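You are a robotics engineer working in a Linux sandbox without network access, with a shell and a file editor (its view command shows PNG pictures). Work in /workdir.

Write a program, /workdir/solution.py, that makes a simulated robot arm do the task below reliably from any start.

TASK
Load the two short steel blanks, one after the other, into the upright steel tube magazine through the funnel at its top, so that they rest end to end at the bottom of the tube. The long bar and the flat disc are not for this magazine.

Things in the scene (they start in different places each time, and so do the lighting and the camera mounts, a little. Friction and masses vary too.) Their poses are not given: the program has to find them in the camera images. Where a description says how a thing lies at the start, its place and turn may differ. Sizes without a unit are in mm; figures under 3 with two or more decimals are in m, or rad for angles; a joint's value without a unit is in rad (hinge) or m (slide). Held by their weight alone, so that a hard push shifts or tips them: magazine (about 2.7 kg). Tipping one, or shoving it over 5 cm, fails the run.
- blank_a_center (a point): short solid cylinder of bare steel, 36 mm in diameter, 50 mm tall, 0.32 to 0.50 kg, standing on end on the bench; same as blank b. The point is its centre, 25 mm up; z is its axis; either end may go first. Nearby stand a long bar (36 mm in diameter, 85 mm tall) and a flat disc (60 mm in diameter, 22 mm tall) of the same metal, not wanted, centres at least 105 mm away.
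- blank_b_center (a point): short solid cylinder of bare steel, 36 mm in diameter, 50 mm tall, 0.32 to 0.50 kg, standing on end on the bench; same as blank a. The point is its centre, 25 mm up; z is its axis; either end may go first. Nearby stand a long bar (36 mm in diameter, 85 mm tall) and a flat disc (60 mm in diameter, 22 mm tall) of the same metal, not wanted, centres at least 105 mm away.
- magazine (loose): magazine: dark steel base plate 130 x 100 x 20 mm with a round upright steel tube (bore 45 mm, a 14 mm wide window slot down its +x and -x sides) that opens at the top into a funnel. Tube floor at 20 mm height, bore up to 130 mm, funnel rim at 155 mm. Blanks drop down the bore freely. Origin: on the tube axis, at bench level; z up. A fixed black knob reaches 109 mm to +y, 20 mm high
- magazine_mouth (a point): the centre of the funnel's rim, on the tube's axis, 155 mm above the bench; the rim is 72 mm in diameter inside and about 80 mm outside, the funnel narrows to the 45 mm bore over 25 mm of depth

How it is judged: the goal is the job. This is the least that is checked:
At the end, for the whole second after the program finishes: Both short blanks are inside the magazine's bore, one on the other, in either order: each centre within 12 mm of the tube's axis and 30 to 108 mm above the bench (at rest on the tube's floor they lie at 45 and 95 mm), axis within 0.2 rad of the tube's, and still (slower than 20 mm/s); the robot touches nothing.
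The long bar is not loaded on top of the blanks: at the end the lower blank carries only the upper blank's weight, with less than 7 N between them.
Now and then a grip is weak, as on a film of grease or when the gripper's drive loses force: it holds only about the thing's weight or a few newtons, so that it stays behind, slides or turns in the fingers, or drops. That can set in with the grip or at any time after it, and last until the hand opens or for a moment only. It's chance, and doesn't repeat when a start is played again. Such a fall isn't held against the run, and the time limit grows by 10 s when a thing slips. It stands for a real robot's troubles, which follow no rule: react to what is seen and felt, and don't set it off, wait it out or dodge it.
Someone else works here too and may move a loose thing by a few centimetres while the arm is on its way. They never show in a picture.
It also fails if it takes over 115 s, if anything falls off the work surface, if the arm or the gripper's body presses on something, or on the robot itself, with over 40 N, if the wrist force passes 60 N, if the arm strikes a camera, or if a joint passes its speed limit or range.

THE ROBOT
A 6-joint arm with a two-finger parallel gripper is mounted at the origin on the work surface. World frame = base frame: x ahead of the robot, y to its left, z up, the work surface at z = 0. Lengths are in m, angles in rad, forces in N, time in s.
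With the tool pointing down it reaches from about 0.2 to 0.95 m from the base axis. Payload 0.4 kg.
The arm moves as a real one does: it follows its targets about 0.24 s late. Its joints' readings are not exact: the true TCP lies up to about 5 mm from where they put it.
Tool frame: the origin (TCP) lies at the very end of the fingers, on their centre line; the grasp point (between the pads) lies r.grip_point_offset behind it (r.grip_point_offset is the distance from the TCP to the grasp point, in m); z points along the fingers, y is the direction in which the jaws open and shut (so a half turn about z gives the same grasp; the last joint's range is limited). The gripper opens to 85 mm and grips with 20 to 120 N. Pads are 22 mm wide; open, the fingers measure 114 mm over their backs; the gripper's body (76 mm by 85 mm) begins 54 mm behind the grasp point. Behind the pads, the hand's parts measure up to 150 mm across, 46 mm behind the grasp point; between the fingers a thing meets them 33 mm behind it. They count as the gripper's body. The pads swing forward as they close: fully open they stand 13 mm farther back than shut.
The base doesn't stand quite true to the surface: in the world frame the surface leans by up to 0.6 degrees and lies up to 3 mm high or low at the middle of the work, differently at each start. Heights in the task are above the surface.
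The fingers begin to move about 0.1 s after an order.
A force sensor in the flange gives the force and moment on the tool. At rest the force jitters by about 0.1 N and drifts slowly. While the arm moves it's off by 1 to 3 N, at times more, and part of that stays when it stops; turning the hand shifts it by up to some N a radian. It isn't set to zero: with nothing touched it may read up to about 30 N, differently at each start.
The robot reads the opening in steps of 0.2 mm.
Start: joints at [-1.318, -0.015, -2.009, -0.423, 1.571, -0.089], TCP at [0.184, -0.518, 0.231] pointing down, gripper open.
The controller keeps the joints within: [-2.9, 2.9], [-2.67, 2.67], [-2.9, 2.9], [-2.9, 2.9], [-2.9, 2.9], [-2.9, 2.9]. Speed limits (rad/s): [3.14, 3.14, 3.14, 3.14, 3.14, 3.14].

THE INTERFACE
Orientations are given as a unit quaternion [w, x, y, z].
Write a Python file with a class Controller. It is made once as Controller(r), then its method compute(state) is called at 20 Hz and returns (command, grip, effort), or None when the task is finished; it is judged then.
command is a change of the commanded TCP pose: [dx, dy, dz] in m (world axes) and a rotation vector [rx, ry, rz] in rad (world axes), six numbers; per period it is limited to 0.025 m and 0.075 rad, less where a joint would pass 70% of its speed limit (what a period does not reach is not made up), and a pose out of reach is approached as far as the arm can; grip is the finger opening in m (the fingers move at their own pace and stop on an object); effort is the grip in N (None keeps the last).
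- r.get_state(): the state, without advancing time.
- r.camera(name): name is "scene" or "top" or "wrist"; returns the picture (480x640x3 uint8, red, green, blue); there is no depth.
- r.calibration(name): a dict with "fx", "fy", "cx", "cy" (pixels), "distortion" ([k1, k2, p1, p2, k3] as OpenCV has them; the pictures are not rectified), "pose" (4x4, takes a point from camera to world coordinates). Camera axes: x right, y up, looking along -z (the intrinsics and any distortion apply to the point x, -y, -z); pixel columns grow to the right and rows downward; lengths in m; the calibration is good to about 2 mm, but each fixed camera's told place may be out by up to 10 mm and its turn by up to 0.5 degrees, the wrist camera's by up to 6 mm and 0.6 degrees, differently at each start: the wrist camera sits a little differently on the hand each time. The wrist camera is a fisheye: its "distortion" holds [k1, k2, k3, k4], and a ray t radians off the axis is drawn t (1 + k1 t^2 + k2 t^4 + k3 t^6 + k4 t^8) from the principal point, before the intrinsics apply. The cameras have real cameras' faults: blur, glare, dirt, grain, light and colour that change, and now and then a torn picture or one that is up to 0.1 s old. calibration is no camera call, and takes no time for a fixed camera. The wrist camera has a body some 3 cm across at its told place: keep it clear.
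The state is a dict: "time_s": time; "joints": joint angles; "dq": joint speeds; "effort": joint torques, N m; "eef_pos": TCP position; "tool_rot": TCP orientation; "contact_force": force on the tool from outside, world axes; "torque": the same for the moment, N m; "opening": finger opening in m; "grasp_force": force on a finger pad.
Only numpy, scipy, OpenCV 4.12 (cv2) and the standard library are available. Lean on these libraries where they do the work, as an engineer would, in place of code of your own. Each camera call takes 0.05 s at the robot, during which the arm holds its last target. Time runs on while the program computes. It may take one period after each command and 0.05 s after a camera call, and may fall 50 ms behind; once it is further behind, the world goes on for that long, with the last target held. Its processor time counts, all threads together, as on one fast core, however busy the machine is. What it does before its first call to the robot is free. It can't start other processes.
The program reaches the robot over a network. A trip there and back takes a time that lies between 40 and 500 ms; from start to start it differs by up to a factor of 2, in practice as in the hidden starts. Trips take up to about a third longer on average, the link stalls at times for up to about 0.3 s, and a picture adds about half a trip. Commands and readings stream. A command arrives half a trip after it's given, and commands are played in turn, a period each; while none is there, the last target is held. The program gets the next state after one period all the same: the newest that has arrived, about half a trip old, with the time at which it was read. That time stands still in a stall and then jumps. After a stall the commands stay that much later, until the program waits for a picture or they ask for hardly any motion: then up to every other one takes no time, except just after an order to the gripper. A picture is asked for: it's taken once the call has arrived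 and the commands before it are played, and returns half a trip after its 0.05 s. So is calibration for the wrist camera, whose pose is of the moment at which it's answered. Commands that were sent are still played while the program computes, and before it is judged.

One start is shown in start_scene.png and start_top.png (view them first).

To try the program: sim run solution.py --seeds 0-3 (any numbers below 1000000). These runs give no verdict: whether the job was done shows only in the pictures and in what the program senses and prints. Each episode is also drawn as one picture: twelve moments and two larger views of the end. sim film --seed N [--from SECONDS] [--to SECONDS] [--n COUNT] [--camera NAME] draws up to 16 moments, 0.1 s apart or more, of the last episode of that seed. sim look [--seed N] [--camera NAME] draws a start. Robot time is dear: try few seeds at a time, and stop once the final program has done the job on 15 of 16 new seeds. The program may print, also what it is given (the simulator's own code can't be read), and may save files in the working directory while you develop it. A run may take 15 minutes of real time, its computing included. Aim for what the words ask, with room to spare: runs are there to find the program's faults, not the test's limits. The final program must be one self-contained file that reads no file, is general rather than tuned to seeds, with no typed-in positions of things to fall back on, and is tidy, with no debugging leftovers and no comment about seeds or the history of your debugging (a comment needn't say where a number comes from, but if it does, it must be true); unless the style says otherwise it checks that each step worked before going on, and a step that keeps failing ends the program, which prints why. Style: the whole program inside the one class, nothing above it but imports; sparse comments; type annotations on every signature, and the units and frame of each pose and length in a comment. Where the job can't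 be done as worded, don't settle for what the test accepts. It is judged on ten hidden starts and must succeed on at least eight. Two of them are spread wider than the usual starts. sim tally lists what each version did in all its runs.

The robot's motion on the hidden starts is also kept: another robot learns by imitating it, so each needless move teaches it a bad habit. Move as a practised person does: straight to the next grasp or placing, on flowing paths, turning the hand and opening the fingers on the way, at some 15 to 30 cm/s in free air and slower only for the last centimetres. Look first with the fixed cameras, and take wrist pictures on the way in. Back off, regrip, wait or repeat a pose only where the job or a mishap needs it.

View /workdir/start_scene.png

View /workdir/start_top.png

```bash
cd /workdir; ls -la; sim --help; sim run --help; sim look --help; sim film --help; nproc; python3 -c "import matplotlib; print('mpl')"
```

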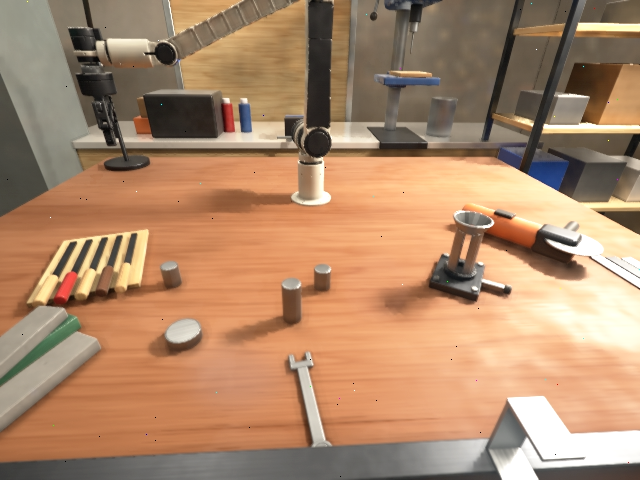

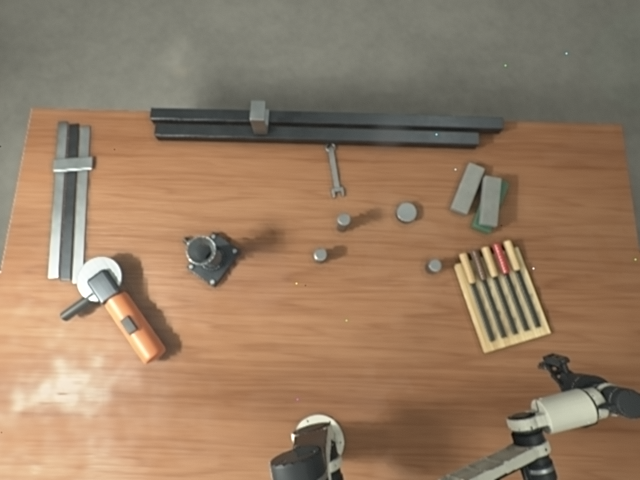

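```text
total 688
drwxr-xr-x  3 agent agent   4096 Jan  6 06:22 .
drwxr-xr-x 23 root  root    4096 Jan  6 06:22 ..
drwxr-xr-x  2 agent agent   4096 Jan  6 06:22 pics
-rw-r--r--  1 agent agent 358053 Jan  1  1970 start_scene.png
-rw-r--r--  1 agent agent 328475 Jan  1  1970 start_top.png
usage: sim [-h] {run,look,film,tally} ...

positional arguments:
  {run,look,film,tally}

options:
  -h, --help            show this help message and exit
usage: sim run [-h] [--seeds SEEDS] [--film] program

positional arguments:
  program

options:
  -h, --help     show this help message and exit
  --seeds SEEDS
  --film
usage: sim look [-h] [--seed SEED] [--camera CAMERA]

options:
  -h, --help       show this help message and exit
  --seed SEED
  --camera CAMERA
usage: sim film [-h] [--seed SEED] [--from START] [--to STOP] [--n N]
                [--camera CAMERA]

options:
  -h, --help       show this help message and exit
  --seed SEED
  --from START
  --to STOP
  --n N
  --camera CAMERA
4
Traceback (most recent call last):
  File "<string>", line 1, in <module>
    import matplotlib; print('mpl')
    ^^^^^^^^^^^^^^^^^
ModuleNotFoundError: No module named 'matplotlib'
```

```bash
cd /workdir; for s in 1 2 3; do sim look --seed $s; done; sim look --seed 1 --camera wrist; ls pics; python3 -c "import cv2,scipy,sys;print(cv2.__version__,scipy.__version__,sys.version)"; sim tally
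```

```text
picture: /workdir/pics/look_1.png
picture: /workdir/pics/look_2.png
picture: /workdir/pics/look_3.png
picture: /workdir/pics/look_4.png
look_1.png
look_2.png
look_3.png
look_4.png
4.12.0 1.16.1 3.13.15 (main, Aug  5 2026, 12:25:43) [GCC 15.3.0]
no runs yet
```

View /workdir/pics/look_1.png

View /workdir/pics/look_2.png

View /workdir/pics/look_4.png

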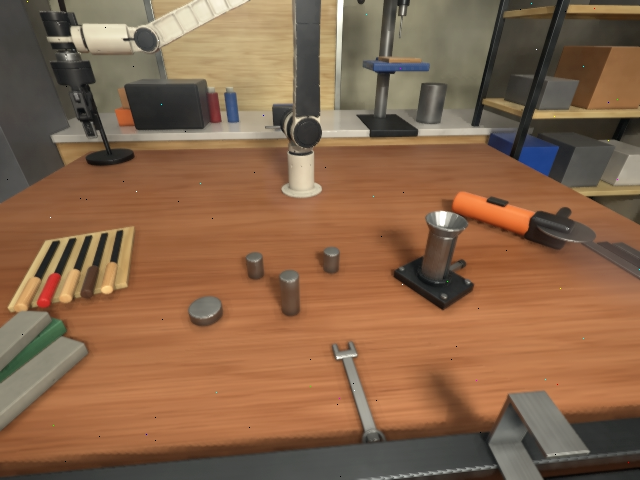

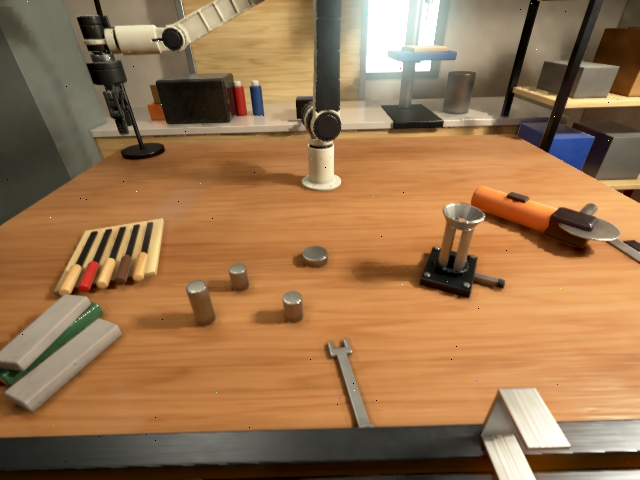

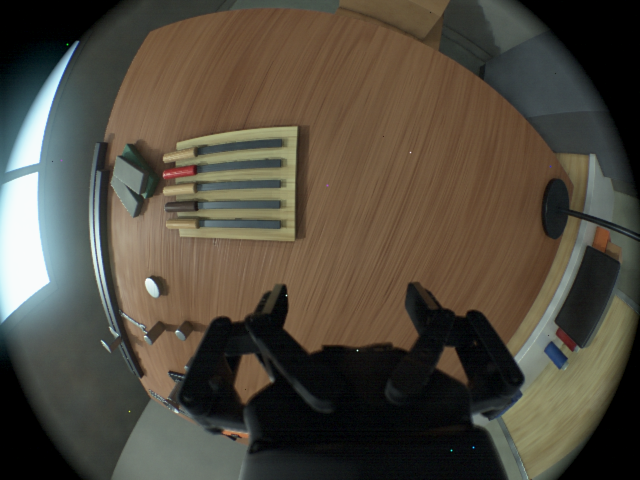

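```bash
cd /workdir; mkdir -p data; cat > probe.py <<'E'
import numpy as np, pickle, time, os
class Controller:
    def __init__(s, r):
        s.r=r
    def compute(s, st):
        r=s.r; d={'state':st,'off':r.grip_point_offset}
        for n in ('scene','top','wrist'):
            d[n]=[r.camera(n) for _ in range(2 if n!='wrist' else 1)]; d[n+'_cal']=r.calibration(n)
        print(st, r.get_state()['time_s'], r.grip_point_offset, [a for a in dir(r) if a[0]!='_'])
        for n in ('scene','top','wrist'): print(n,d[n+'_cal'])
        k=len(os.listdir('/workdir/data'))
        pickle.dump(d,open('/workdir/data/p_%d.pkl'%time.time_ns(),'wb'))
        return None
E
time sim run probe.py --seeds 0-1; ls data pics
```

```text
seed 0: ran (3.83 s)
  peaks (forces smoothed over 0.04 s; joint_speed as a share of its limit): {'wrist_N': 0.01, 'joint_speed': 0.0}
  printed:
    {'time_s': 0.0, 'joints': array([-1.31779181, -0.01505681, -2.01218247, -0.41893801,  1.5705957 ,
           -0.08924632]), 'dq': array([ 0.00164791, -0.00165351, -0.00338221, -0.00224715, -0.00254731,
           -0.00023336]), 'effort': array([-2.02894753e-03, -1.66725093e+01,  1.36513698e+01, -2.85390508e+00,
           -7.09047673e-03,  1.28285730e-02]), 'eef_pos': array([ 0.18396744, -0.51600663,  0.22872238]), 'tool_rot': array([-0.00231424,  0.81718746, -0.57636012, -0.00288309]), 'contact_force': array([  4.27588461,   7.79266856, -13.02557123]), 'torque': array([ 0.25581645, -0.02229151,  0.07216925]), 'grasp_force': 0.0, 'opening': 0.08543200000000001} 2.3833 0.0187 ['PlanningError', 'calibration', 'camera', 'get_state', 'grip_point_offset']
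    scene {'fx': 330.26666666666665, 'fy': 330.26666666666665, 'cx': 319.5, 'cy': 239.5, 'distortion': array([-0.0033,  0.0014,  0.    ,  0.    ,  0.    ]), 'pose': array([[ 0.03729784, -0.55823341,  0.82884518,  1.0651307 ],
           [ 0.99920244,  0.00899739, -0.03890407, -0.02132378],
           [ 0.0142601 ,  0.82963516,  0.55812377,  0.4862092 ],
           [ 0.        ,  0.        ,  0.        ,  1.        ]])}
    top {'fx': 427.7066666666666, 'fy': 427.7066666666666, 'cx': 319.5, 'cy': 239.5, 'distortion': array([-0.05,  0.06,  0.  ,  0.  ,  0.  ]), 'pose': array([[-0.02857576,  0.9784726 , -0.20438884,  0.29111245],
           [-0.99955919, -0.02961831, -0.00204286, -0.0112372 ],
           [-0.00805254,  0.20424037,  0.97888765,  1.2352694 ],
           [ 0.        ,  0.        ,  0.        ,  1.        ]])}
    wrist {'fx': 213.9, 'fy': 214.26, 'cx': 331.92, 'cy': 242.73, 'distortion': array([-0.01834, -0.00674,  0.00143, -0.0001 ]), 'pose': array([[-0.94251353,  0.31869944,  0.10049339,  0.22461177],
           [-0.33416482, -0.89756373, -0.28759908, -0.58292029],
           [-0.00145844, -0.30464738,  0.95246409,  0.37149438],
           [ 0.        ,  0.        ,  0.        ,  1.        ]])}
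seed 1: ran (4.84 s)
  peaks (forces smoothed over 0.04 s; joint_speed as a share of its limit): {'wrist_N': 0.01, 'joint_speed': 0.0}
  printed:
    {'time_s': 0.0, 'joints': array([-1.31990707, -0.01503705, -2.01221368, -0.41895889,  1.56800751,
           -0.08918919]), 'dq': array([-0.00081181,  0.00020377, -0.00295821,  0.00061951,  0.0038057 ,
            0.00289628]), 'effort': array([  0.14100965, -16.7784581 ,  13.64830772,  -2.84670916,
             0.06088289,   0.02983041]), 'eef_pos': array([ 0.18233785, -0.51652482,  0.22869864]), 'tool_rot': array([-0.00134098,  0.81656287, -0.5772429 , -0.00373033]), 'contact_force': array([ 1.04287982, -7.73241225, -3.36700664]), 'torque': array([0.03046071, 0.00719817, 0.01599191]), 'grasp_force': 0.0, 'opening': 0.08543200000000001} 3.3083 0.0187 ['PlanningError', 'calibration', 'camera', 'get_state', 'grip_point_offset']
    scene {'fx': 330.26666666666665, 'fy': 330.26666666666665, 'cx': 319.5, 'cy': 239.5, 'distortion': array([-0.0033,  0.0014,  0.    ,  0.    ,  0.    ]), 'pose': array([[ 0.08943154, -0.51314836,  0.853628  ,  1.07361949],
           [ 0.99596646,  0.03982186, -0.08040539, -0.04087838],
           [ 0.00726684,  0.85737563,  0.51463989,  0.43839806],
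           [ 0.        ,  0.        ,  0.        ,  1.        ]])}
    top {'fx': 427.7066666666666, 'fy': 427.7066666666666, 'cx': 319.5, 'cy': 239.5, 'distortion': array([-0.05,  0.06,  0.  ,  0.  ,  0.  ]), 'pose': array([[-0.04057923,  0.97819778, -0.20367238,  0.27792861],
           [-0.99912571, -0.04177701, -0.00158309,  0.00808852],
           [-0.01005739,  0.20343007,  0.97903782,  1.25303457],
           [ 0.        ,  0.        ,  0.        ,  1.        ]])}
    wrist {'fx': 213.9, 'fy': 214.26, 'cx': 331.92, 'cy': 242.73, 'distortion': array([-0.01834, -0.00674,  0.00143, -0.0001 ]), 'pose': array([[-0.94321927,  0.3160329 ,  0.10227717,  0.22318499],
           [-0.33216885, -0.89843225, -0.28719915, -0.58344475],
           [ 0.00112473, -0.30486506,  0.95239489,  0.37144166],
           [ 0.        ,  0.        ,  0.        ,  1.        ]])}
2 run
data:
p_1799216668065274400.pkl
p_1799216668117460615.pkl

pics:
look_1.png
look_2.png
look_3.png
look_4.png

real	0m22.321s
user	0m0.074s
sys	0m0.019s
```

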